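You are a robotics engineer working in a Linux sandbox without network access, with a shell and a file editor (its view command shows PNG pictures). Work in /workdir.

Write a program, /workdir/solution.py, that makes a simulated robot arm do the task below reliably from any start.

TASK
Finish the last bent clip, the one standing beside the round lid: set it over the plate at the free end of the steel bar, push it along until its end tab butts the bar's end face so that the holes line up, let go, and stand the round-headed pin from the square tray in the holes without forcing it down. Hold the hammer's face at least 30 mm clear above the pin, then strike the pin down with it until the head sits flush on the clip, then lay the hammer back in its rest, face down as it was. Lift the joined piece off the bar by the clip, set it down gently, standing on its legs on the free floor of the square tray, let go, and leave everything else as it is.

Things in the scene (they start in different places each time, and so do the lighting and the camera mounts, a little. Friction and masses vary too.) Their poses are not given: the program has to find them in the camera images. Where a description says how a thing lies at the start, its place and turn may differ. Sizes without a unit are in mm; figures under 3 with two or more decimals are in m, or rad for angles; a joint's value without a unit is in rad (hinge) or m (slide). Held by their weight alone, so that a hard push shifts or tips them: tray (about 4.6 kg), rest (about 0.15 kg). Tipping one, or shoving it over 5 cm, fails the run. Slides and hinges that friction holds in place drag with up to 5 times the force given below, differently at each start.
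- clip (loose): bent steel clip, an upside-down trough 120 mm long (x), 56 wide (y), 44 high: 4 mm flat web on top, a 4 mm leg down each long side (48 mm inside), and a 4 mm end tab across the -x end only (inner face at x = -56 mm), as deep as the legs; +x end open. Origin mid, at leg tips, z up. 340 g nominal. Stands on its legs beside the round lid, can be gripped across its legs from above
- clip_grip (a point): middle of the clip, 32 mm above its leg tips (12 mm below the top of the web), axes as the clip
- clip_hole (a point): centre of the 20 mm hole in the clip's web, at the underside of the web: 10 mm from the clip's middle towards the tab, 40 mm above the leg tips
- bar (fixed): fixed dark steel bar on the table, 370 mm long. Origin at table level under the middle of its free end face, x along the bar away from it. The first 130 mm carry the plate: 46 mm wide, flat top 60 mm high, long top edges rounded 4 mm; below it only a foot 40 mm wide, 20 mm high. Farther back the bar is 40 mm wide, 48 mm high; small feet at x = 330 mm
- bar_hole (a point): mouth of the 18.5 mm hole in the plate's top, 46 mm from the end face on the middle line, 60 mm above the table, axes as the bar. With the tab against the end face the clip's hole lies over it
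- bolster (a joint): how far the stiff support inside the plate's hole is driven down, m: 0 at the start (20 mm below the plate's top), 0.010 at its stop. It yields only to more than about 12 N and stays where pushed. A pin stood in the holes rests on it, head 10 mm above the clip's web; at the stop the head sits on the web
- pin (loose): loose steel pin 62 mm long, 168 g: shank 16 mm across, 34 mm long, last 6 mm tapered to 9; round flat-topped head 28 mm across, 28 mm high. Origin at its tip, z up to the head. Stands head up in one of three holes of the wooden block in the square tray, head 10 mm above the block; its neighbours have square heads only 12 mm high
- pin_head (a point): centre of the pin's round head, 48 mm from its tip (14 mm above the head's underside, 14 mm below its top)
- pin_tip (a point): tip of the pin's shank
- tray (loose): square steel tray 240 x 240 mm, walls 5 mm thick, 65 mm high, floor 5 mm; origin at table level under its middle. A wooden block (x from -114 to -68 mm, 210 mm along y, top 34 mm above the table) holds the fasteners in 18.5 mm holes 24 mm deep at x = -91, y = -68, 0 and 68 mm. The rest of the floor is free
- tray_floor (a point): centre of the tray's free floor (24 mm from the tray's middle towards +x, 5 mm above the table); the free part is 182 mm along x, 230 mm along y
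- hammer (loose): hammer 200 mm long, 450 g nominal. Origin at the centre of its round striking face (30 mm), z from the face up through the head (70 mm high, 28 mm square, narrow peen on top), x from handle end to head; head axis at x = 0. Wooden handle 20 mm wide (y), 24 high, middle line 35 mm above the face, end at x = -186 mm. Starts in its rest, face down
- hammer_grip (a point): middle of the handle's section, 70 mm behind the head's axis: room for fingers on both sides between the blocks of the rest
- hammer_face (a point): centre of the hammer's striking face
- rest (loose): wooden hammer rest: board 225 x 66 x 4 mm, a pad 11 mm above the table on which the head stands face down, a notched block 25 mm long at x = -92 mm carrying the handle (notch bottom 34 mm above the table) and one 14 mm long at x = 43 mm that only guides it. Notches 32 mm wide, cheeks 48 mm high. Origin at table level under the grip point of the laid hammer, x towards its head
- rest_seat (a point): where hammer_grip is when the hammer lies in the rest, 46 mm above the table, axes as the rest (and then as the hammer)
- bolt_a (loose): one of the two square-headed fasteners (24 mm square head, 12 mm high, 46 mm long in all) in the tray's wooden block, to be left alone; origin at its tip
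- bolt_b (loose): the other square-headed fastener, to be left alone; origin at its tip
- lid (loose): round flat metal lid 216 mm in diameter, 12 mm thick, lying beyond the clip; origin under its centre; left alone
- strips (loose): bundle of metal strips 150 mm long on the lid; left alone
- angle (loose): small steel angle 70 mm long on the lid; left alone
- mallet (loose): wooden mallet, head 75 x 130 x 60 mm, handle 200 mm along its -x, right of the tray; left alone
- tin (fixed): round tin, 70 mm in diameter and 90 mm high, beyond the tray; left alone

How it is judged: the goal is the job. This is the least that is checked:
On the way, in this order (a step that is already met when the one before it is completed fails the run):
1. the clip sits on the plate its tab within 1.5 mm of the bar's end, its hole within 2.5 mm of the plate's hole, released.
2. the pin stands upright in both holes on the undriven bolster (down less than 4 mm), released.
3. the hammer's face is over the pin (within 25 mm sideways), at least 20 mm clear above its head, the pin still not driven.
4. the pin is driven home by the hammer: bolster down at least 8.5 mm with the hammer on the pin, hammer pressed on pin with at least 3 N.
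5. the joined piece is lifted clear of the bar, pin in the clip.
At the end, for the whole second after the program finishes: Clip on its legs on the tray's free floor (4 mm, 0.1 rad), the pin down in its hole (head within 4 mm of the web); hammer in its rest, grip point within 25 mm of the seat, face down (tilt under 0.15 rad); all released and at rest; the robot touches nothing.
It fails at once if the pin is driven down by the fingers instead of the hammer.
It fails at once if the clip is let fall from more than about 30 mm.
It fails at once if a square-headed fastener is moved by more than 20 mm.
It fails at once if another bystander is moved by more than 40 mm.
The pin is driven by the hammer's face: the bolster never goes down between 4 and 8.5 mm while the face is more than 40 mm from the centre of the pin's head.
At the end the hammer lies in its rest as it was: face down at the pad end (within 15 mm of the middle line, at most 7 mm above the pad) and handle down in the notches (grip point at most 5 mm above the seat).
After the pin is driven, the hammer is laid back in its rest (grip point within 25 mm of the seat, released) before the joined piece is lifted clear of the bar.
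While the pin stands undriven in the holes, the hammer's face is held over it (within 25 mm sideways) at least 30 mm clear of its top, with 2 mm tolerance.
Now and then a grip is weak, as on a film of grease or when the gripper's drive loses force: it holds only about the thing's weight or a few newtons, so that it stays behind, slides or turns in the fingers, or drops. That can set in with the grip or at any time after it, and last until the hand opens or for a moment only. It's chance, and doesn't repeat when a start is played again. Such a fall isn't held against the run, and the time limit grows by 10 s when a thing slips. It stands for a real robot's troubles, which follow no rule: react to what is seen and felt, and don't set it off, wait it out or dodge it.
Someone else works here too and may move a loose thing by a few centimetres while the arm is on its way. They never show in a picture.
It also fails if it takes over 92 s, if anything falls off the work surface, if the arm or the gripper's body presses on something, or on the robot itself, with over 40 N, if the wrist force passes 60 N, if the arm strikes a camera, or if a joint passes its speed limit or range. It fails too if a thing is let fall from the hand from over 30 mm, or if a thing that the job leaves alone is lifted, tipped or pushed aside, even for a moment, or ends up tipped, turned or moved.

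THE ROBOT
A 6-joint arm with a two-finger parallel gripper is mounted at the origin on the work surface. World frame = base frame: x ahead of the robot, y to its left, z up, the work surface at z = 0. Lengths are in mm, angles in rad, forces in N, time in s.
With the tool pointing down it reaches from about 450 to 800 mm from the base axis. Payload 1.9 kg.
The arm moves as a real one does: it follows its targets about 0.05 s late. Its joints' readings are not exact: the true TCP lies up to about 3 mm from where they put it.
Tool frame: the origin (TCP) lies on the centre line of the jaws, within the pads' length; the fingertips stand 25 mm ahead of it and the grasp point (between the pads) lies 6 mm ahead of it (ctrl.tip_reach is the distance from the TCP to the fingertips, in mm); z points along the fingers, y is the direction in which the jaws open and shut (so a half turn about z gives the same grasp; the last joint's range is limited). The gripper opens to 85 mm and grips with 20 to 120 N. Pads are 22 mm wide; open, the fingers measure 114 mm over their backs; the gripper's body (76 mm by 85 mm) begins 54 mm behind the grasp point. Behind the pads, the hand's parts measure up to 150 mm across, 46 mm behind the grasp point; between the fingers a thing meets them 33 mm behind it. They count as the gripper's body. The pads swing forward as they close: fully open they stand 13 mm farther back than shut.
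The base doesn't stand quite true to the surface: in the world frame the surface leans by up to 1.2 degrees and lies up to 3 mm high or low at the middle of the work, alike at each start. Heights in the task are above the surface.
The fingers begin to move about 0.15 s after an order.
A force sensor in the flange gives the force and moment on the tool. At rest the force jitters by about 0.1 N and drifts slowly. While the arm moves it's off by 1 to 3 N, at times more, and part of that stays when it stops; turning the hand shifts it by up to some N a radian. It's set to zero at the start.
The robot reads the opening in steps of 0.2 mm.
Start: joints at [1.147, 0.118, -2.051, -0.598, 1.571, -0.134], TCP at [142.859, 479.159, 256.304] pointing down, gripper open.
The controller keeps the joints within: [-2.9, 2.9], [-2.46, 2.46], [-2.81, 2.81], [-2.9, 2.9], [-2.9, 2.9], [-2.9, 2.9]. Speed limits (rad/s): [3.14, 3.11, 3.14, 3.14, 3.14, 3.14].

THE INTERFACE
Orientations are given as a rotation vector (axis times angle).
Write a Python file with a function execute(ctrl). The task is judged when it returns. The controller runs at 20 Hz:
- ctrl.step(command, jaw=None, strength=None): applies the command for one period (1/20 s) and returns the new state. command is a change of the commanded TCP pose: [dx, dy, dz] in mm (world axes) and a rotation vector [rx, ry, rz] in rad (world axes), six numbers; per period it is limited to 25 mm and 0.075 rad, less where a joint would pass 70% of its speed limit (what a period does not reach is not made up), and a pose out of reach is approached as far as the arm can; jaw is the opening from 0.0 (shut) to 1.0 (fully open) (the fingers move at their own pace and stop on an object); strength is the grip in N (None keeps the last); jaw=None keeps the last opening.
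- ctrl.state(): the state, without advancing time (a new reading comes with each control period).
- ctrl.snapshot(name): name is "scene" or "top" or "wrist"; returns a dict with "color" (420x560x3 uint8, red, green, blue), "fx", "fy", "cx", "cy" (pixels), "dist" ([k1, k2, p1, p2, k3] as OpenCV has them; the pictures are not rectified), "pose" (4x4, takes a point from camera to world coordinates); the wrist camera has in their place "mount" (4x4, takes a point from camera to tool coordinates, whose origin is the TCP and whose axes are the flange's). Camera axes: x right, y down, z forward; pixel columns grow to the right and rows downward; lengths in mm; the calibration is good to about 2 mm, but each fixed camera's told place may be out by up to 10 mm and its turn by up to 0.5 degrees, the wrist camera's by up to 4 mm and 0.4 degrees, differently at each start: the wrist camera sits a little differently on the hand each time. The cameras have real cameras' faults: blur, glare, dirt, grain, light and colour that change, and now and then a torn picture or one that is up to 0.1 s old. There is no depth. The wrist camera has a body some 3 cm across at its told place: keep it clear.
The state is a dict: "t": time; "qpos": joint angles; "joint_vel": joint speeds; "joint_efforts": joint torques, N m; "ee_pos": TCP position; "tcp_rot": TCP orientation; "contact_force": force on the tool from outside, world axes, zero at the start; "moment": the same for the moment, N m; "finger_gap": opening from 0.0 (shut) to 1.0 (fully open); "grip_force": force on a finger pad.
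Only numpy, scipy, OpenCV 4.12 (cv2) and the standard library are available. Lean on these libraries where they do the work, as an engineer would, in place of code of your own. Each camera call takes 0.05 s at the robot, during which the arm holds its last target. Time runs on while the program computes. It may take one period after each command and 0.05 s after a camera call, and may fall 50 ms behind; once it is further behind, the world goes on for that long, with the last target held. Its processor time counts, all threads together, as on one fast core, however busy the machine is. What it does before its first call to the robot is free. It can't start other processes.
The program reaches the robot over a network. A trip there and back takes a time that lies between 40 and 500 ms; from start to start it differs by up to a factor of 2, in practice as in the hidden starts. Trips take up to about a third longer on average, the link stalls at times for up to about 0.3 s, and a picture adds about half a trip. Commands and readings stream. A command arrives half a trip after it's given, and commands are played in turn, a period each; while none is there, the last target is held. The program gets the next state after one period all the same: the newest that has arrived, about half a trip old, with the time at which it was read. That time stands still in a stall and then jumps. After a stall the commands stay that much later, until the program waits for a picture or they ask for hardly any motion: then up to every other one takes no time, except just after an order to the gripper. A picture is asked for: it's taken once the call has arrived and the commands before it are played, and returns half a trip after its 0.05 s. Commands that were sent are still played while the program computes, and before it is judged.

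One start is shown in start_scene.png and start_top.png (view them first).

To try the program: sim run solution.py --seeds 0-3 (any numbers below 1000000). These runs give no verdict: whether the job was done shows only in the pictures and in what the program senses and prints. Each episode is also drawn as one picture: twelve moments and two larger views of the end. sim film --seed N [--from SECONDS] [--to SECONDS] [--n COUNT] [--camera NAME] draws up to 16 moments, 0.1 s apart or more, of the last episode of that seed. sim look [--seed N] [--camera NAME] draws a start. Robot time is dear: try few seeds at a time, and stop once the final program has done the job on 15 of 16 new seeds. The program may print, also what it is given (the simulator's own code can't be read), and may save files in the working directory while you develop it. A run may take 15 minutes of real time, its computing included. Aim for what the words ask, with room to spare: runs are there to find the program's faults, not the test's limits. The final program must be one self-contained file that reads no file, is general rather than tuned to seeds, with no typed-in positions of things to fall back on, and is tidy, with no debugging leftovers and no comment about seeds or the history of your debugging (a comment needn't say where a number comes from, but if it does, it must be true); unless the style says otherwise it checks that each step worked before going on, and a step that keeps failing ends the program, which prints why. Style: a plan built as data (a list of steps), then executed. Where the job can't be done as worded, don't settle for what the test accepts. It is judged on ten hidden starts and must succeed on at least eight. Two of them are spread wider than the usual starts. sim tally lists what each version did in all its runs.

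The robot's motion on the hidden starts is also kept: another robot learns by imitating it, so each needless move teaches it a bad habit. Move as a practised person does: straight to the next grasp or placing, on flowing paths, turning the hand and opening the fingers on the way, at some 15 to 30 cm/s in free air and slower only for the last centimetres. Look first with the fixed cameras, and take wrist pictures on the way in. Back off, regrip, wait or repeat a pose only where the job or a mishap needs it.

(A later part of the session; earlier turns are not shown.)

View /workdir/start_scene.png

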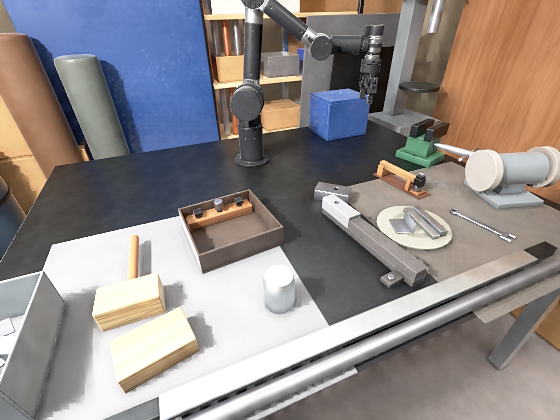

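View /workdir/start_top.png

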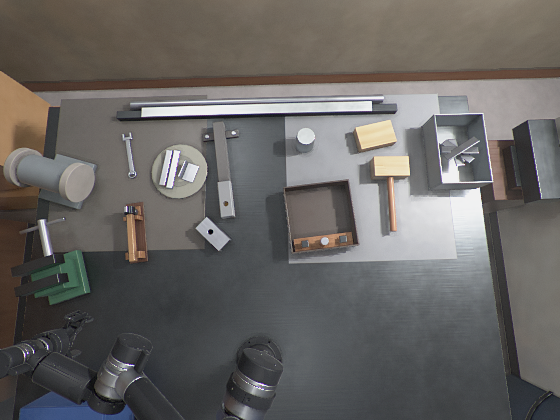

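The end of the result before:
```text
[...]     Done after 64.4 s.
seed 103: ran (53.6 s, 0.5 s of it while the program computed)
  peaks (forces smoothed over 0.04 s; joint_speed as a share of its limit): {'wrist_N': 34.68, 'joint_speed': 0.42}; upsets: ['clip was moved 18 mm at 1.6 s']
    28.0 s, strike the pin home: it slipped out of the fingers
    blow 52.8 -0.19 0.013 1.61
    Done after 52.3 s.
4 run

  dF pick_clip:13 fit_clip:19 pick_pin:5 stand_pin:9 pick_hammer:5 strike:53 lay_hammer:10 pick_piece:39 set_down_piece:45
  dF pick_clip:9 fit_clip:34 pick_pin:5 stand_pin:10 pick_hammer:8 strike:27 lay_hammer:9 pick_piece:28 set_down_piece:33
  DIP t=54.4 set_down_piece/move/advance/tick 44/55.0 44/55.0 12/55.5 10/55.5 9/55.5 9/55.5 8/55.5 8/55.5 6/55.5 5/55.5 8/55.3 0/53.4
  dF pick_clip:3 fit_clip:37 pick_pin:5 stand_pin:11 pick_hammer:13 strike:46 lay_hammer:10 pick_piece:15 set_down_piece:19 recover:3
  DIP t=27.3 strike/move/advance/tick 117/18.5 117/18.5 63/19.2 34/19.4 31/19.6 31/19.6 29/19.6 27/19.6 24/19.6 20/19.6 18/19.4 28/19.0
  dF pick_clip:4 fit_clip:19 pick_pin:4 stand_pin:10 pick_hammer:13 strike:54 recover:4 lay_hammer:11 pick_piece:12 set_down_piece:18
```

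```bash
cd /workdir && python3 dev/an.py c_102 | cut -c1-200; python3 dev/an.py c_102 26 28.5 | cut -c1-150; ls -t pics | head -4
```

```bash
cd /workdir && python3 dev/an.py c_103 26.5 29 | cut -c1-150; python3 dev/an.py c_102 53.8 55.6 | cut -c1-150; python3 dev/an.py c_101 | grep -e strike -e stand -e fit_clip|cut -c1-200
```

```text
  3.0 #2 pick_clip/find_clip/see      CLIP      q0.97 [409.22 131.46   0.25] yaw -15.99 tilt [-0.01 -0.  ]  d[-1.04  0.7   0.25]  inhand 
  4.1   touch False pick_clip/take [404.87 131.29  30.21] [405.38 132.56  30.25]
  6.4 #3 fit_clip/see_held_and/see    CLIP      q0.92 [487.54  56.19  79.54] yaw -3.23 tilt [-0.79  0.07]  d[-0.13 -0.   -1.35]  inhand [  3.76  -0.   -31.81] yaw -0.03 tilt [-0.68  0.  ]
  6.4 #3 fit_clip/see_held_and/see    PLATE     q0.97 [427.52 -10.66  -0.85] yaw -2.70 tilt [ 0.03 -0.  ]  d[ 0.09 -0.07 -0.85]  inhand 
  9.3   touch True fit_clip/lower [473.23 -12.56  50.71] [473.12 -12.81  50.73]
 10.6   touch True fit_clip [479.84 -12.9   51.  ] [479.9  -13.13  51.22]
 12.4 #4 fit_clip/see                 CLIP      q0.96 [483.45 -13.25  19.44] yaw -2.78 tilt [-0.41  0.02]  d[-0.03  0.04  0.32]  inhand 
 14.0 #5 pick_pin/see                 TRAY_NEAR q0.99 [ 543.66 -341.91   -0.73] yaw -1.34 tilt [-0.02 -0.04]  d[ 1.39  1.17 -0.73]  inhand 
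 14.0 #5 pick_pin/see                 PIN_TOP   q1.00 [ 454.16 -271.49    9.32] yaw -1.34 tilt [-0.02 -0.04]  d[-0.12  0.33  0.03]  inhand 
 15.2   touch False pick_pin/take [ 454.29 -271.36   64.57] [ 454.14 -271.53   64.32]
 18.1 #6 stand_pin/see                HELD_PIN  q0.56 [472.53 -13.48  86.31] yaw -2.81 tilt [ 0.39 -0.04]  d[-0.41 -0.12 -1.44]  inhand [ -0.7   -0.12 -56.77] yaw 0.00 tilt [0.43 0.01]
 20.7   touch True stand_pin/lower [474.47 -12.46  95.07] [473.75 -12.7   95.  ]
 22.1 #7 stand_pin/see                PIN       q0.59 [474.26 -13.05  38.34] yaw -2.70 tilt [ 0.03 -0.  ]  d[ 0.83 -0.21 -0.37]  inhand 
 24.6 #8 ammer/see_hammer_in_rest/see HAMMER    q0.86 [476.92 473.17  10.8 ] yaw 14.88 tilt [-0.   -0.01]  d[ 1.74 -2.1  -0.2 ]  inhand 
 24.6 #8 ammer/see_hammer_in_rest/see REST      q0.86 [408.86 455.32  -0.27] yaw 14.84 tilt [ 0.03 -0.  ]  d[-1.12  0.41 -0.27]  inhand 
 25.8   touch False pick_hammer/take [426.28 459.88  48.99] [426.31 459.72  48.79]
 29.3 #9 strike/see                   HAMMER    q0.64 [471.36  -9.81 139.94] yaw -52.61 tilt [ 3.38 -4.49]  d[-4.26  0.05 -5.79]  inhand [ 47.74   0.05 -44.43] yaw 0.03 tilt [ 5.76 -0.05]
 31.6 #10 lay_hammer/see_held_and/see  HAMMER    q0.85 [490.74 431.62  80.42] yaw 15.06 tilt [-3.06 -0.83]  d[ 2.99  0.61 -2.06]  inhand [ 50.51   0.66 -46.78] yaw 0.27 tilt [2.69 0.02]
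 31.6 #10 lay_hammer/see_held_and/see  REST      q0.80 [408.55 454.86  -0.33] yaw 14.82 tilt [ 0.04 -0.02]  d[-0.41 -0.37 -0.07]  inhand 
 34.5   touch False lay_hammer/lower [425.42 459.04  52.42] [425.48 458.86  52.01]
 36.0 #11 ammer/see_hammer_in_rest/see HAMMER    q0.89 [475.85 471.59  10.57] yaw 14.77 tilt [ 0.04 -0.02]  d[ 1.83 -1.03 -0.05]  inhand 
 36.0 #11 ammer/see_hammer_in_rest/see REST      q0.89 [408.88 455.52  -0.53] yaw 14.79 tilt [ 0.08 -0.03]  d[ 0.48  0.56 -0.19]  inhand 
 36.7 #12 ammer/see_hammer_in_rest/see HAMMER    q0.88 [475.67 471.7   10.25] yaw 14.73 tilt [ 0.08 -0.03]  d[ 1.19 -1.4  -0.14]  inhand 
 36.7 #12 ammer/see_hammer_in_rest/see REST      q0.86 [408.91 455.58  -0.54] yaw 14.84 tilt [ 0.12 -0.04]  d[ 0.05  0.05 -0.02]  inhand 
 37.9   touch False pick_hammer/take [425.22 458.53  48.36] [425.43 458.46  48.31]
 41.6 #13 strike/see                   HAMMER    q0.66 [474.34 -13.74 144.48] yaw -52.66 tilt [-0.41  0.38]  d[ 0.91  0.02 -1.8 ]  inhand [ 52.45   0.02 -40.5 ] yaw -0.00 tilt [-0.4  -0.02]
 43.1 #14 strike/see                   HAMMER    q0.69 [472.75 -12.5  114.59] yaw -52.64 tilt [0.04 0.06]  d[-0.04  0.11 -0.18]  inhand [ 52.41   0.13 -40.68] yaw 0.04 tilt [-0.41 -0.04]
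 45.4 #15 lay_hammer/see_held_and/see  HAMMER    q0.82 [490.79 431.87  81.06] yaw 15.05 tilt [-2.42 -0.76]  d[ 2.39  0.56 -1.39]  inhand [ 54.81   0.7  -42.06] yaw 0.27 tilt [-2.87 -0.  ]
 45.4 #15 lay_hammer/see_held_and/see  REST      q0.83 [408.56 455.14  -0.66] yaw 14.78 tilt [ 0.13 -0.05]  d[-0.46 -0.34 -0.12]  inhand 
 48.2   touch False lay_hammer/lower [425.73 459.26  52.57] [425.6  459.08  52.05]
 50.1 #16 ammer/see_hammer_in_rest/see HAMMER    q0.81 [474.53 471.64  10.13] yaw 14.79 tilt [ 0.13 -0.06]  d[ 0.47 -0.86 -0.07]  inhand 
 50.1 #16 ammer/see_hammer_in_rest/see REST      q0.88 [408.87 455.55  -0.68] yaw 14.82 tilt [ 0.17 -0.07]  d[ 0.4   0.32 -0.02]  inhand 
 52.6 #17 pick_piece/find_clip/see     PIECE     q1.00 [483.27 -13.4   19.17] yaw -2.79 tilt [-0.43  0.01]  d[-0.17 -0.15 -0.27]  inhand 
 53.8   touch False pick_piece/take [477.61 -13.72  61.77] [476.96 -13.09  61.12]
 56.2 #18 pick_piece/find_clip/see     PIECE     q1.00 [483.19 -13.33  19.34] yaw -2.64 tilt [-0.45  0.01]  d[-0.09  0.06  0.17]  inhand 
 57.3   touch False pick_piece/take [477.29 -12.92  61.82] [476.86 -13.05  61.29]
 60.6 #19 _down_piece/see_held_and/see PIECE     q0.96 [ 567.67 -341.1    88.86] yaw -1.22 tilt [0.05 0.03]  d[ 0.01 -0.03 -0.44]  inhand [  5.75  -0.03 -43.12] yaw 0.01 tilt [ 0.09 -0.  ]
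 60.6 #19 _down_piece/see_held_and/see TRAY_NEAR q0.97 [ 542.43 -342.76   -2.25] yaw -1.11 tilt [ 0.02 -0.02]  d[-1.21 -0.88 -1.52]  inhand 
 62.7   touch True set_down_piece/lower [ 560.88 -343.3    46.32] [ 560.63 -343.1    46.22]
 64.4 #20 set_down_piece/see           PIECE     q1.00 [ 567.1  -344.05    3.81] yaw -1.12 tilt [-0.36 -0.04]  d[ 0.69 -0.8   1.08]  inhand 
 64.4 #20 set_down_piece/see           PIN       q0.92 [ 559.03 -344.14   13.97] yaw -1.12 tilt [-0.36 -0.04]  d[ 1.99 -0.24  0.21]  inhand 
  DIP t=54.4 set_down_piece/move/advance/tick 44/55.0 44/55.0 12/55.5 10/55.5 9/55.5 9/55.5 8/55.5 8/55.5 6/55.5 5/55.5 8/55.3 0/53.4
  dF pick_clip:3 fit_clip:37 pick_pin:5 stand_pin:11 pick_hammer:13 strike:46 lay_hammer:10 pick_piece:15 set_down_piece:19 recover:3
26.05 [426.07 459.52  53.02] [-0.01  0.16  0.22] F [ 0.74  0.94 -0.23] M [0. 0. 0.] gap 35.2 gf 0 ck_hammer/take/grip/tick
26.10 [426.07 459.52  53.02] [-0.01  0.15  0.21] F [ 0.84  1.24 -0.21] M [-0.01  0.    0.  ] gap 27.8 gf 0 ck_hammer/take/grip/tick
26.15 [426.07 459.52  53.02] [-0.04  0.21  0.23] F [0.16 4.82 1.39] M [ 0.9   0.19 -0.04] gap 20.4 gf 3 ck_hammer/take/grip/tick
26.18 [426.07 459.52  53.02] [0.15 0.29 0.48] F [-3.19 -0.78 11.63] M [-0.2   0.79  0.02] gap 18.5 gf 117 ck_hammer/take/grip/tick
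26.25 [426.07 459.52  53.02] [0.19 0.31 0.52] F [-1.25 -0.36  4.8 ] M [-0.14  0.46  0.02] gap 18.5 gf 117 ck_hammer/take/grip/tick
26.30 [426.07 459.52  53.02] [0.19 0.32 0.53] F [-1.06 -0.14  4.97] M [-0.17  0.41  0.01] gap 18.5 gf 117 ck_hammer/take/grip/tick
26.35 [426.07 459.52  53.19] [0.2  0.31 0.36] F [-1.04 -0.5   4.87] M [-0.15  0.44  0.02] gap 18.5 gf 117 strike/move/advance/tick
26.40 [426.07 459.51  53.69] [ 0.2   0.31 -0.14] F [-1.24 -0.52  5.09] M [-0.16  0.42  0.  ] gap 18.5 gf 117 strike/move/advance/tick
26.43 [426.06 459.51  54.69] [ 0.18  0.32 -1.16] F [-0.97 -0.28  4.84] M [-0.16  0.43  0.01] gap 18.5 gf 117 strike/move/advance/tick
26.49 [426.06 459.5   56.35] [ 0.2   0.32 -2.82] F [-1.03 -0.29  4.98] M [-0.16  0.43  0.  ] gap 18.5 gf 117 strike/move/advance/tick
26.55 [426.04 459.49  58.69] [ 0.2   0.3  -5.01] F [ 1.52  0.27 -4.25] M [-0.    0.03  0.  ] gap 18.5 gf 117 strike/move/advance/tick
26.60 [426.03 459.48  61.69] [-0.07  0.09 -7.41] F [ 1.02 -0.02 -4.53] M [-0.01  0.07  0.  ] gap 18.3 gf 117 strike/move/advance/tick
26.65 [426.01 459.47  65.3 ] [-0.37 -0.19 -9.43] F [ 1.02  0.81 -4.64] M [-0.03  0.09  0.01] gap 18.3 gf 117 strike/move/advance/tick
26.70 [425.99 459.45  69.49] [ -0.42  -0.26 -10.68] F [ 0.93  1.36 -5.31] M [-0.03  0.08 -0.  ] gap 18.3 gf 117 strike/move/advance/tick
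26.75 [425.97 459.43  74.26] [ -0.36  -0.2  -11.51] F [ 0.03  0.95 -5.08] M [-0.05  0.14  0.01] gap 18.3 gf 117 strike/move/advance/tick
26.80 [425.94 459.41  79.57] [ -0.22  -0.06 -12.17] F [ 0.57  0.52 -4.89] M [-0.05  0.14  0.  ] gap 18.3 gf 117 strike/move/advance/tick
26.85 [425.91 459.38  85.47] [ -0.13   0.01 -12.92] F [ 0.44  0.88 -4.6 ] M [-0.04  0.14  0.  ] gap 18.3 gf 117 strike/move/advance/tick
26.90 [425.88 459.35  91.95] [ -0.17  -0.03 -13.96] F [ 1.4   0.07 -4.49] M [-0.02  0.13 -0.  ] gap 18.3 gf 117 strike/move/advance/tick
26.92 [425.84 459.28  98.88] [ -0.19   0.   -19.01] F [ 0.75  0.48 -4.45] M [-0.04  0.12 -0.  ] gap 18.3 gf 117 strike/move/advance/tick
26.92 [425.83 458.6  105.88] [ -0.18   0.68 -26.01] F [ 0.75  0.48 -4.45] M [-0.04  0.12 -0.  ] gap 18.3 gf 117 strike/move/advance/tick
27.04 [425.87 456.76 112.57] [ -0.43   2.34 -18.78] F [-0.49 -0.31 -3.4 ] M [-0.06  0.15 -0.  ] gap 18.3 gf 117 strike/move/advance/tick
27.10 [425.96 453.21 118.57] [ -0.4    5.98 -23.55] F [ 1.13  0.97 -5.31] M [ 0.02  0.07 -0.  ] gap 18.3 gf 117 strike/move/advance/tick
27.14 [426.15 447.43 123.61] [ -1.58  10.87 -28.14] F [ 0.12  1.17 -7.69] M [-0.02  0.18  0.01] gap 18.3 gf 117 strike/move/advance/tick
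27.20 [426.42 439.43 127.71] [ -2.92  17.48 -27.12] F [-0.27  1.06 -7.32] M [-0.05  0.28 -0.01] gap 18.3 gf 117 strike/move/advance/tick
27.25 [426.77 429.26 130.87] [ -2.54  26.84 -22.19] F [-0.32  1.12 -6.55] M [0.01 0.27 0.01] gap 18.3 gf 117 strike/move/advance/tick
27.30 [427.18 417.46 133.34] [ -1.21  37.06 -15.54] F [ 0.65  1.78 -3.05] M [0.16 0.13 0.03] gap 18.3 gf 117 strike/move/advance/tick
27.35 [427.64 404.6  135.35] [ -0.45  45.71 -10.23] F [ 1.1   3.13 -3.11] M [0.19 0.11 0.03] gap 18.3 gf 117 strike/move/advance/tick
27.40 [428.11 391.23 137.14] [-0.49 51.77 -7.14] F [ 1.74  3.34 -2.87] M [0.19 0.09 0.03] gap 18.3 gf 117 strike/move/advance/tick
27.45 [428.59 377.86 138.94] [-1.37 54.73 -6.61] F [-0.43  1.34 -4.79] M [0.11 0.18 0.01] gap 18.3 gf 117 strike/move/advance/tick
27.49 [429.07 364.48 140.73] [-2.13 57.96 -7.2 ] F [ 0.55  1.29 -4.61] M [0.04 0.18 0.01] gap 18.3 gf 117 strike/move/advance/tick
27.55 [429.54 351.11 142.53] [-2.37 56.12 -7.13] F [ 1.04  1.1  -3.93] M [0.02 0.16 0.01] gap 18.3 gf 117 strike/move/advance/tick
27.60 [430.02 337.74 144.32] [-2.4  55.84 -7.33] F [ 1.06  1.01 -4.96] M [0.01 0.15 0.01] gap 18.3 gf 117 strike/move/advance/tick
27.65 [430.49 324.37 146.12] [-2.41 55.5  -7.5 ] F [ 0.32  1.34 -5.01] M [-0.02  0.16  0.01] gap 18.3 gf 117 strike/move/advance/tick
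27.70 [430.97 311.   147.91] [-2.38 55.29 -7.59] F [ 0.68  2.27 -5.33] M [-0.    0.16  0.  ] gap 18.3 gf 117 strike/move/advance/tick
27.74 [431.44 297.63 149.71] [-2.41 57.44 -7.89] F [ 0.15  0.55 -4.43] M [-0.    0.15  0.  ] gap 18.3 gf 117 strike/move/advance/tick
27.80 [431.92 284.25 151.5 ] [-2.25 55.18 -7.52] F [ 0.58  0.5  -4.51] M [0.01 0.15 0.02] gap 18.3 gf 117 strike/move/advance/tick
27.85 [432.4  270.88 153.3 ] [-2.21 55.17 -7.5 ] F [ 1.63  1.15 -5.5 ] M [0.03 0.16 0.  ] gap 18.3 gf 117 strike/move/advance/tick
27.90 [432.87 257.51 155.09] [-2.19 55.14 -7.48] F [ 0.97  0.81 -4.54] M [0.04 0.14 0.  ] gap 18.3 gf 117 strike/move/advance/tick
27.95 [433.35 244.14 156.89] [-2.18 55.14 -7.47] F [ 1.5   0.91 -3.51] M [0.03 0.14 0.01] gap 18.3 gf 117 strike/move/advance/tick
28.00 [433.82 230.77 158.68] [-2.18 55.11 -7.46] F [ 1.09  1.81 -4.44] M [0.04 0.14 0.01] gap 18.3 gf 117 strike/move/advance/tick
28.05 [434.3  217.4  160.48] [-2.18 55.09 -7.45] F [ 1.08  1.57 -5.55] M [0.04 0.14 0.01] gap 18.3 gf 117 strike/move/advance/tick
28.10 [434.77 204.02 162.27] [-2.18 55.08 -7.45] F [ 1.16  1.28 -4.95] M [0.05 0.15 0.  ] gap 18.3 gf 117 strike/move/advance/tick
28.15 [435.25 190.65 164.07] [-2.18 55.06 -7.43] F [ 0.66  1.48 -3.83] M [0.05 0.13 0.01] gap 18.3 gf 117 strike/move/advance/tick
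28.20 [435.73 177.28 165.86] [-2.18 55.04 -7.43] F [ 0.24  1.34 -4.1 ] M [0.06 0.14 0.  ] gap 18.3 gf 117 strike/move/advance/tick
28.25 [436.2  163.91 167.66] [-2.18 55.03 -7.41] F [ 0.71  1.23 -4.63] M [0.06 0.13 0.01] gap 18.3 gf 117 strike/move/advance/tick
28.30 [436.68 150.54 169.45] [-2.15 55.02 -7.35] F [ 0.56  0.36 -5.19] M [0.07 0.14 0.02] gap 18.3 gf 117 strike/move/advance/tick
28.35 [437.15 137.17 171.25] [-1.93 55.07 -7.08] F [ 0.22  0.42 -5.09] M [0.07 0.14 0.  ] gap 18.3 gf 117 strike/move/advance/tick
28.39 [437.63 123.79 173.04] [-1.71 57.36 -7.04] F [ 0.51  0.58 -6.2 ] M [0.07 0.14 0.01] gap 18.3 gf 117 strike/move/advance/tick
28.44 [438.1  110.42 174.84] [-1.21 57.43 -6.44] F [ 1.24  0.35 -3.07] M [0.08 0.11 0.01] gap 18.3 gf 117 strike/move/advance/tick
28.50 [438.58  97.05 176.63] [-0.86 55.19 -5.83] F [ 1.55  0.16 -3.95] M [0.08 0.11 0.  ] gap 18.3 gf 117 strike/move/advance/tick
film_47_103.png
film_47_102.png
film_47_101.png
film_47_100.png
```

```text
26.51 [479.87 410.3   53.51] [-0.5  -0.08 -0.22] F [-3.9  -3.04  0.23] M [-0.13  0.15 -0.13] gap 46.0 gf 0 /take/touch/advance/tick
26.57 [479.87 410.3   53.51] [-0.39  0.   -0.12] F [-3.84 -3.06  0.38] M [-0.13  0.16 -0.13] gap 46.0 gf 0 /take/touch/advance/tick
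26.62 [479.87 410.3   53.51] [-0.38  0.   -0.11] F [-3.86 -3.32  0.38] M [-0.13  0.15 -0.13] gap 46.0 gf 0 ck_hammer/take/grip/tick
26.67 [479.87 410.3   53.51] [-0.37  0.   -0.11] F [-4.35 -2.9   0.49] M [-0.13  0.15 -0.14] gap 46.0 gf 0 ck_hammer/take/grip/tick
26.72 [479.87 410.3   53.51] [-0.38  0.01 -0.11] F [-4.09 -2.96  0.  ] M [-0.12  0.16 -0.13] gap 46.0 gf 0 ck_hammer/take/grip/tick
26.77 [479.87 410.3   53.51] [-0.38  0.01 -0.11] F [-3.72 -2.97  0.08] M [-0.12  0.18 -0.14] gap 46.0 gf 0 ck_hammer/take/grip/tick
26.81 [479.87 410.3   53.51] [-0.38  0.02 -0.11] F [-4.04 -2.65 -0.03] M [-0.12  0.16 -0.14] gap 44.6 gf 0 ck_hammer/take/grip/tick
26.86 [479.87 410.3   53.51] [-0.38  0.01 -0.12] F [-4.11 -3.17  0.08] M [-0.12  0.15 -0.14] gap 37.7 gf 0 ck_hammer/take/grip/tick
26.92 [479.87 410.3   53.51] [-0.39  0.01 -0.12] F [-4.11 -3.02  0.05] M [-0.13  0.16 -0.14] gap 29.1 gf 0 ck_hammer/take/grip/tick
26.97 [479.87 410.3   53.51] [-0.36 -0.   -0.11] F [-4.26 -3.06 -0.26] M [-0.12  0.16 -0.15] gap 21.7 gf 0 ck_hammer/take/grip/tick
27.01 [479.87 410.3   53.51] [-0.23  0.14  0.13] F [-8.82 -4.27 12.1 ] M [-0.37  0.9  -0.17] gap 18.5 gf 117 ck_hammer/take/grip/tick
27.06 [479.87 410.3   53.51] [-0.19  0.15  0.17] F [-5.66 -3.16  4.8 ] M [-0.21  0.53 -0.16] gap 18.5 gf 117 ck_hammer/take/grip/tick
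27.11 [479.87 410.3   53.51] [-0.2   0.14  0.15] F [-6.06 -3.18  4.72] M [-0.22  0.54 -0.15] gap 18.5 gf 117 ck_hammer/take/grip/tick
27.17 [479.87 410.3   53.67] [-0.19  0.16 -0.01] F [-6.07 -3.41  4.72] M [-0.22  0.55 -0.14] gap 18.5 gf 117 strike/move/advance/tick
27.22 [479.87 410.3   54.17] [-0.21  0.15 -0.54] F [-6.02 -3.39  5.21] M [-0.21  0.54 -0.15] gap 18.5 gf 117 strike/move/advance/tick
27.26 [479.86 410.29  55.17] [-0.23  0.11 -1.63] F [-3.93 -2.18 -0.48] M [ 0.07  0.07 -0.11] gap 19.2 gf 63 strike/move/advance/tick
27.31 [479.85 410.28  56.84] [-0.16  0.05 -3.27] F [-4.26 -2.62 -2.05] M [ 0.03  0.23 -0.11] gap 19.4 gf 34 strike/move/advance/tick
27.37 [479.84 410.27  59.17] [-0.05  0.02 -5.4 ] F [-3.3  -1.74 -2.86] M [ 0.01  0.09 -0.1 ] gap 19.6 gf 31 strike/move/advance/tick
27.42 [479.83 410.26  62.17] [-0.08 -0.15 -7.59] F [-3.55 -1.97 -3.27] M [-0.03  0.08 -0.11] gap 19.6 gf 31 strike/move/advance/tick
27.47 [479.81 410.24  65.78] [-0.13 -0.27 -9.38] F [-4.07 -1.77 -3.51] M [-0.01  0.1  -0.12] gap 19.6 gf 29 strike/move/advance/tick
27.52 [479.79 410.23  69.98] [ -0.01  -0.22 -10.54] F [-4.38 -2.1  -3.65] M [-0.1   0.16 -0.15] gap 19.6 gf 27 strike/move/advance/tick
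27.56 [479.76 410.2   74.74] [  0.13  -0.14 -12.1 ] F [-5.43 -2.67 -3.44] M [-0.18  0.21 -0.2 ] gap 19.6 gf 24 strike/move/advance/tick
27.62 [479.74 410.18  80.06] [  0.31   0.   -12.2 ] F [-4.88 -2.59 -3.41] M [-0.17  0.23 -0.17] gap 19.6 gf 20 strike/move/advance/tick
27.66 [479.71 410.15  85.95] [  0.39   0.07 -13.97] F [-5.21 -2.32 -2.53] M [-0.09  0.19 -0.18] gap 19.4 gf 18 strike/move/advance/tick
27.71 [479.68 410.13  92.43] [  0.33   0.04 -15.24] F [-3.6  -2.72 -3.85] M [-0.06  0.11 -0.11] gap 19.0 gf 28 strike/move/advance/tick
27.76 [479.64 410.05  99.37] [  0.14  -0.02 -16.66] F [-2.89 -2.16 -3.55] M [-0.03  0.1  -0.11] gap 18.7 gf 30 strike/move/advance/tick
27.81 [479.57 409.37 106.4 ] [ -0.16   0.38 -17.82] F [-3.42 -2.32 -0.82] M [-0.1   0.16 -0.14] gap 16.0 gf 0 strike/move/advance/tick
27.87 [479.45 407.55 113.17] [ -0.3    2.03 -16.86] F [-3.86 -2.62 -0.86] M [-0.09  0.17 -0.14] gap 8.5 gf 0 strike/move/advance/tick
27.92 [479.35 406.18 118.24] [ -0.29   3.25 -14.66] F [-3.61 -3.35 -1.01] M [-0.07  0.15 -0.12] gap 7.9 gf 0 strike/move/advance/tick
27.97 [479.29 405.26 121.62] [ -0.08   3.37 -10.58] F [-4.31 -1.93 -1.11] M [-0.06  0.18 -0.13] gap 7.9 gf 0 strike/move/advance/tick
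28.02 [479.26 404.81 123.32] [ 0.63  2.81 -4.9 ] F [-3.83 -2.89 -0.18] M [-0.11  0.16 -0.13] gap 7.9 gf 0 strike/move/advance/tick
28.07 [479.26 404.81 123.32] [1.27 1.92 0.74] F [-4.5  -2.53  0.09] M [-0.1   0.15 -0.13] gap 7.9 gf 0 recover/release/tick
28.12 [479.26 404.81 123.32] [1.58 1.29 3.82] F [-3.37 -3.07  0.05] M [-0.1   0.14 -0.12] gap 7.9 gf 0 recover/release/tick
28.15 [479.26 404.81 123.32] [1.66 1.05 4.49] F [-3.78 -2.9  -0.33] M [-0.08  0.15 -0.14] gap 7.9 gf 0 recover/release/tick
28.21 [479.26 404.81 123.32] [1.55 0.92 4.3 ] F [-4.12 -2.8   0.01] M [-0.1   0.17 -0.14] gap 7.9 gf 0 recover/release/tick
28.27 [479.26 404.81 123.32] [1.46 0.87 4.15] F [-4.14 -2.59 -0.46] M [-0.09  0.16 -0.13] gap 10.4 gf 0 recover/release/tick
28.32 [479.26 404.81 123.32] [1.28 0.73 3.65] F [-4.11 -3.05 -1.06] M [-0.1   0.16 -0.13] gap 17.6 gf 0 recover/release/tick
28.37 [479.17 404.87 123.6 ] [1.14 0.51 2.69] F [-3.92 -3.21 -0.64] M [-0.12  0.16 -0.13] gap 25.0 gf 0 hammer/move/advance/tick
28.41 [478.56 405.32 124.36] [ 1.56 -0.06  1.4 ] F [-3.89 -2.48 -0.67] M [-0.11  0.16 -0.14] gap 30.8 gf 0 hammer/move/advance/tick
28.46 [477.38 406.18 125.6 ] [ 2.57 -1.04 -0.33] F [-3.82 -2.5  -0.68] M [-0.08  0.15 -0.13] gap 31.9 gf 0 hammer/move/advance/tick
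28.51 [475.61 407.48 127.35] [ 4.07 -2.5  -2.39] F [-3.53 -2.54 -0.15] M [-0.09  0.14 -0.13] gap 31.9 gf 0 hammer/move/advance/tick
28.57 [473.36 409.13 129.3 ] [ 5.72 -4.58 -5.1 ] F [-4.07 -2.67 -0.03] M [-0.1   0.16 -0.13] gap 34.4 gf 0 hammer/move/advance/tick
28.62 [471.05 410.83 131.27] [ 6.91 -6.34 -7.1 ] F [-3.74 -3.29 -0.67] M [-0.13  0.13 -0.13] gap 41.4 gf 0 hammer/move/advance/tick
28.67 [468.82 412.47 132.96] [ 7.21 -6.92 -7.38] F [-3.02 -2.84 -0.93] M [-0.14  0.12 -0.12] gap 45.8 gf 0 hammer/move/advance/tick
28.71 [467.11 413.73 134.19] [ 6.98 -6.59 -6.52] F [-3.42 -2.48 -1.47] M [-0.09  0.13 -0.13] gap 46.0 gf 0 hammer/move/advance/tick
28.76 [465.98 414.56 134.92] [ 5.67 -5.14 -4.36] F [-3.64 -3.32  0.25] M [-0.12  0.13 -0.12] gap 46.0 gf 0 hammer/move/advance/tick
28.82 [465.43 414.97 135.15] [ 3.61 -2.96 -1.6 ] F [-4.12 -1.84  0.41] M [-0.07  0.17 -0.13] gap 46.0 gf 0 hammer/move/advance/tick
28.87 [465.37 415.01 135.18] [ 1.94 -1.34  0.07] F [-4.   -2.46  0.21] M [-0.1   0.18 -0.13] gap 46.0 gf 0 hammer/move/advance/tick
28.91 [465.37 415.01 135.18] [ 0.97 -0.44  0.77] F [-4.33 -3.16 -0.46] M [-0.09  0.17 -0.12] gap 46.0 gf 0 st/see/look/advance/tick
28.97 [465.37 415.01 135.18] [0.3  0.08 0.86] F [-3.88 -3.33 -0.56] M [-0.11  0.16 -0.11] gap 46.0 gf 0 st/see/look/advance/tick
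53.80 [476.66 -13.34  63.71] [ 0.53 -0.62  0.59] F [ 0.67  0.6  -0.06] M [-0.    0.02 -0.01] gap 75.9 gf 0 ick_piece/take/grip/tick
53.85 [476.66 -13.34  63.71] [ 0.41 -0.6   0.54] F [ 0.57  0.45 -0.33] M [-0.    0.01  0.01] gap 75.9 gf 0 ick_piece/take/grip/tick
53.89 [476.66 -13.34  63.71] [ 0.32 -0.56  0.48] F [ 0.66  0.35 -0.52] M [-0.01  0.   -0.01] gap 75.9 gf 0 ick_piece/take/grip/tick
53.94 [476.66 -13.34  63.71] [ 0.25 -0.39  0.44] F [ 0.61  0.42 -0.15] M [ 0.01  0.01 -0.  ] gap 75.9 gf 0 ick_piece/take/grip/tick
54.00 [476.66 -13.34  63.71] [ 0.18 -0.19  0.4 ] F [ 0.73  0.23 -0.4 ] M [-0.    0.01  0.01] gap 72.6 gf 0 ick_piece/take/grip/tick
54.05 [476.66 -13.34  63.71] [ 0.13 -0.07  0.38] F [ 0.34  0.32 -0.4 ] M [-0.01  0.02  0.  ] gap 65.7 gf 0 ick_piece/take/grip/tick
54.08 [476.66 -13.34  63.71] [0.1  0.01 0.34] F [ 0.35 -0.06 -0.23] M [-0.    0.03  0.  ] gap 61.0 gf 0 ick_piece/take/grip/tick
54.15 [476.66 -13.34  63.71] [0.27 0.14 0.61] F [-8.53 -0.67 10.03] M [ 0.02  1.6  -0.11] gap 55.0 gf 44 ick_piece/take/grip/tick
54.20 [476.66 -13.34  63.71] [0.26 0.14 0.61] F [-2.17 -1.06  8.95] M [-0.09  0.62 -0.1 ] gap 55.0 gf 44 ick_piece/take/grip/tick
54.25 [476.66 -13.34  63.71] [0.25 0.14 0.61] F [-2.57 -1.38  8.85] M [-0.1   0.6  -0.12] gap 55.0 gf 44 ick_piece/take/grip/tick
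54.30 [476.66 -13.34  63.88] [0.24 0.15 0.41] F [ 1.43 -0.47  1.17] M [-0.22 -0.04 -0.03] gap 55.0 gf 44 _piece/move/advance/tick
54.34 [476.66 -13.34  64.38] [ 0.24  0.15 -0.09] F [ 0.8  -0.7   2.04] M [-0.23  0.01 -0.03] gap 55.0 gf 44 _piece/move/advance/tick
54.40 [476.65 -13.35  65.38] [ 0.21  0.18 -1.13] F [ 0.85  0.56 -0.3 ] M [-0.07 -0.   -0.03] gap 55.5 gf 12 _piece/move/advance/tick
54.45 [476.65 -13.35  67.04] [ 0.22  0.19 -2.75] F [ 0.63  0.37 -1.61] M [-0.06  0.07 -0.01] gap 55.5 gf 10 _piece/move/advance/tick
54.50 [476.63 -13.36  69.38] [ 0.29  0.2  -4.5 ] F [ 1.55  1.14 -1.63] M [-0.04 -0.01 -0.01] gap 55.5 gf 9 _piece/move/advance/tick
54.55 [476.62 -13.38  72.38] [ 0.07  0.23 -6.4 ] F [ 1.21  0.1  -1.47] M [-0.21  0.01 -0.01] gap 55.5 gf 9 _piece/move/advance/tick
54.60 [476.6  -13.39  75.88] [-0.09  0.28 -7.88] F [ 0.54 -0.29 -1.25] M [-0.21  0.02 -0.02] gap 55.5 gf 8 _piece/move/advance/tick
54.64 [476.58 -13.4   79.71] [-0.08  0.29 -9.24] F [ 0.7   0.05 -2.17] M [-0.21  0.02 -0.01] gap 55.5 gf 8 _piece/move/advance/tick
54.70 [476.56 -13.42  83.78] [-0.06  0.31 -9.04] F [ 0.01  0.08 -1.03] M [-0.19  0.02 -0.01] gap 55.5 gf 6 _piece/move/advance/tick
54.75 [476.54 -13.44  87.98] [-0.12  0.34 -9.15] F [ 0.62  0.85 -1.2 ] M [-0.19  0.02 -0.  ] gap 55.5 gf 5 _piece/move/advance/tick
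54.80 [476.52 -13.46  92.38] [-0.29  0.39 -9.32] F [ 1.2   0.13 -0.74] M [-0.17  0.01 -0.  ] gap 55.3 gf 8 _piece/move/advance/tick
54.85 [476.5  -13.47  97.04] [-0.62  0.49 -9.82] F [ 1.98  0.45 -0.23] M [ 0.01 -0.    0.01] gap 53.4 gf 0 _piece/move/advance/tick
54.90 [476.47 -13.49 101.98] [ -1.11   0.61 -10.62] F [ 1.21  0.09 -0.81] M [-0.01  0.01  0.01] gap 45.8 gf 0 _piece/move/advance/tick
54.95 [476.45 -13.51 105.68] [ -1.81   0.74 -10.19] F [ 0.3   0.5  -0.29] M [0.01 0.01 0.  ] gap 44.0 gf 0 _piece/move/advance/tick
54.99 [476.44 -13.52 108.14] [-2.2   0.81 -8.94] F [ 0.33  0.44 -0.44] M [ 0.01  0.02 -0.  ] gap 44.0 gf 0 _piece/move/advance/tick
55.05 [476.43 -13.52 109.38] [-2.02  0.8  -4.73] F [-0.34  0.88 -1.31] M [-0.01  0.02  0.01] gap 44.0 gf 0 _piece/move/advance/tick
55.10 [476.43 -13.52 109.38] [-1.46  0.69 -0.96] F [ 0.34  0.32 -0.76] M [-0.    0.02 -0.01] gap 44.0 gf 0 recover/release/tick
55.15 [476.43 -13.52 109.38] [-0.86  0.59  1.24] F [0.38 1.21 0.06] M [-0.02 -0.    0.  ] gap 44.0 gf 0 recover/release/tick
55.20 [476.43 -13.52 109.38] [-0.46  0.51  1.77] F [-0.01  0.45 -0.7 ] M [-0.    0.02 -0.  ] gap 44.0 gf 0 recover/release/tick
55.25 [476.43 -13.52 109.38] [-0.27  0.49  1.9 ] F [ 0.26  0.33 -0.58] M [-0.01  0.02  0.01] gap 44.0 gf 0 recover/release/tick
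55.29 [476.43 -13.52 109.38] [-0.14  0.46  1.97] F [ 0.43  0.38 -0.08] M [-0.01  0.02 -0.01] gap 46.5 gf 0 recover/release/tick
55.34 [476.43 -13.52 109.38] [-0.06  0.46  1.87] F [ 0.08  0.48 -0.17] M [-0.01  0.01  0.02] gap 53.4 gf 0 recover/release/tick
55.40 [476.43 -13.52 109.69] [0.01 0.44 1.27] F [ 0.35  0.44 -0.28] M [-0.01  0.03  0.  ] gap 61.8 gf 0 d_clip/move/advance/tick
55.45 [476.43 -13.53 110.63] [0.05 0.45 0.09] F [ 0.74  0.89 -0.24] M [-0.  0. -0.] gap 67.6 gf 0 d_clip/move/advance/tick
55.49 [476.4  -13.54 112.64] [-0.    0.45 -2.12] F [ 0.68  0.97 -0.21] M [-0.02  0.01  0.  ] gap 68.0 gf 0 d_clip/move/advance/tick
55.55 [476.35 -13.55 115.88] [-0.33  0.54 -5.9 ] F [ 1.07  0.36 -0.08] M [-0.01  0.    0.01] gap 68.0 gf 0 d_clip/move/advance/tick
55.58 [476.26 -13.56 120.03] [ -0.66   0.62 -10.18] F [ 0.75  1.15 -1.05] M [-0.    0.01  0.01] gap 69.4 gf 0 d_clip/move/advance/tick
  6.3 #3 fit_clip/see_held_and/see    CLIP      q0.93 [537.39 175.74  80.19] yaw 1.65 tilt [-0.87 -0.01]  d[ 0.13 -0.09 -0.63]  inhand [  3.79  -0.09 -31.04] yaw 0.04 tilt [-0.78 -0.01]
  6.3 #3 fit_clip/see_held_and/see    PLATE     q0.98 [492.18 114.48  -0.45] yaw 2.19 tilt [ 0.02 -0.01]  d[-0.55 -0.14 -0.45]  inhand 
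  8.7   touch True fit_clip/lower [538.02 116.56  51.27] [537.79 116.32  51.26]
 10.2   touch True fit_clip [544.73 117.22  51.64] [544.85 116.59  51.76]
 11.9 #4 fit_clip/see                 CLIP      q0.98 [548.66 117.26  21.19] yaw 2.07 tilt [-0.63 -0.19]  d[0.53 0.62 1.66]  inhand 
 17.4 #6 stand_pin/see                HELD_PIN  q0.81 [537.9  117.09  88.46] yaw 2.24 tilt [ 0.   -0.02]  d[-0.03 -0.12 -0.72]  inhand [ -0.35  -0.12 -56.47] yaw 0.00 tilt [0.05 0.02]
 20.1   touch True stand_pin/lower [539.25 117.    95.99] [538.68 116.66  95.91]
 21.4 #7 stand_pin/see                PIN       q0.74 [539.59 116.39  39.38] yaw 2.19 tilt [ 0.02 -0.01]  d[ 1.22 -0.21 -1.1 ]  inhand 
 27.8 #9 strike/see                   HAMMER    q0.89 [539.41 115.52 146.77] yaw -37.74 tilt [-0.57  0.48]  d[ 0.79  0.02 -1.32]  inhand [ 52.61   0.02 -39.91] yaw 0.03 tilt [-0.58  0.07]
 29.4 #10 strike/see                   HAMMER    q0.88 [537.75 116.44 116.59] yaw -37.78 tilt [0.03 0.16]  d[ 0.1  -0.02 -0.12]  inhand [ 52.71   0.   -40.03] yaw 0.02 tilt [-0.67  0.12]
 30.9 #11 strike/see                   HAMMER    q0.89 [538.12 116.14 117.84] yaw -37.79 tilt [-0.09  0.14]  d[ 0.07 -0.03 -0.06]  inhand [ 52.78  -0.03 -40.09] yaw 0.01 tilt [-0.77  0.18]
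  dF pick_clip:9 fit_clip:34 pick_pin:5 stand_pin:10 pick_hammer:8 strike:27 lay_hammer:9 pick_piece:28 set_down_piece:33
```

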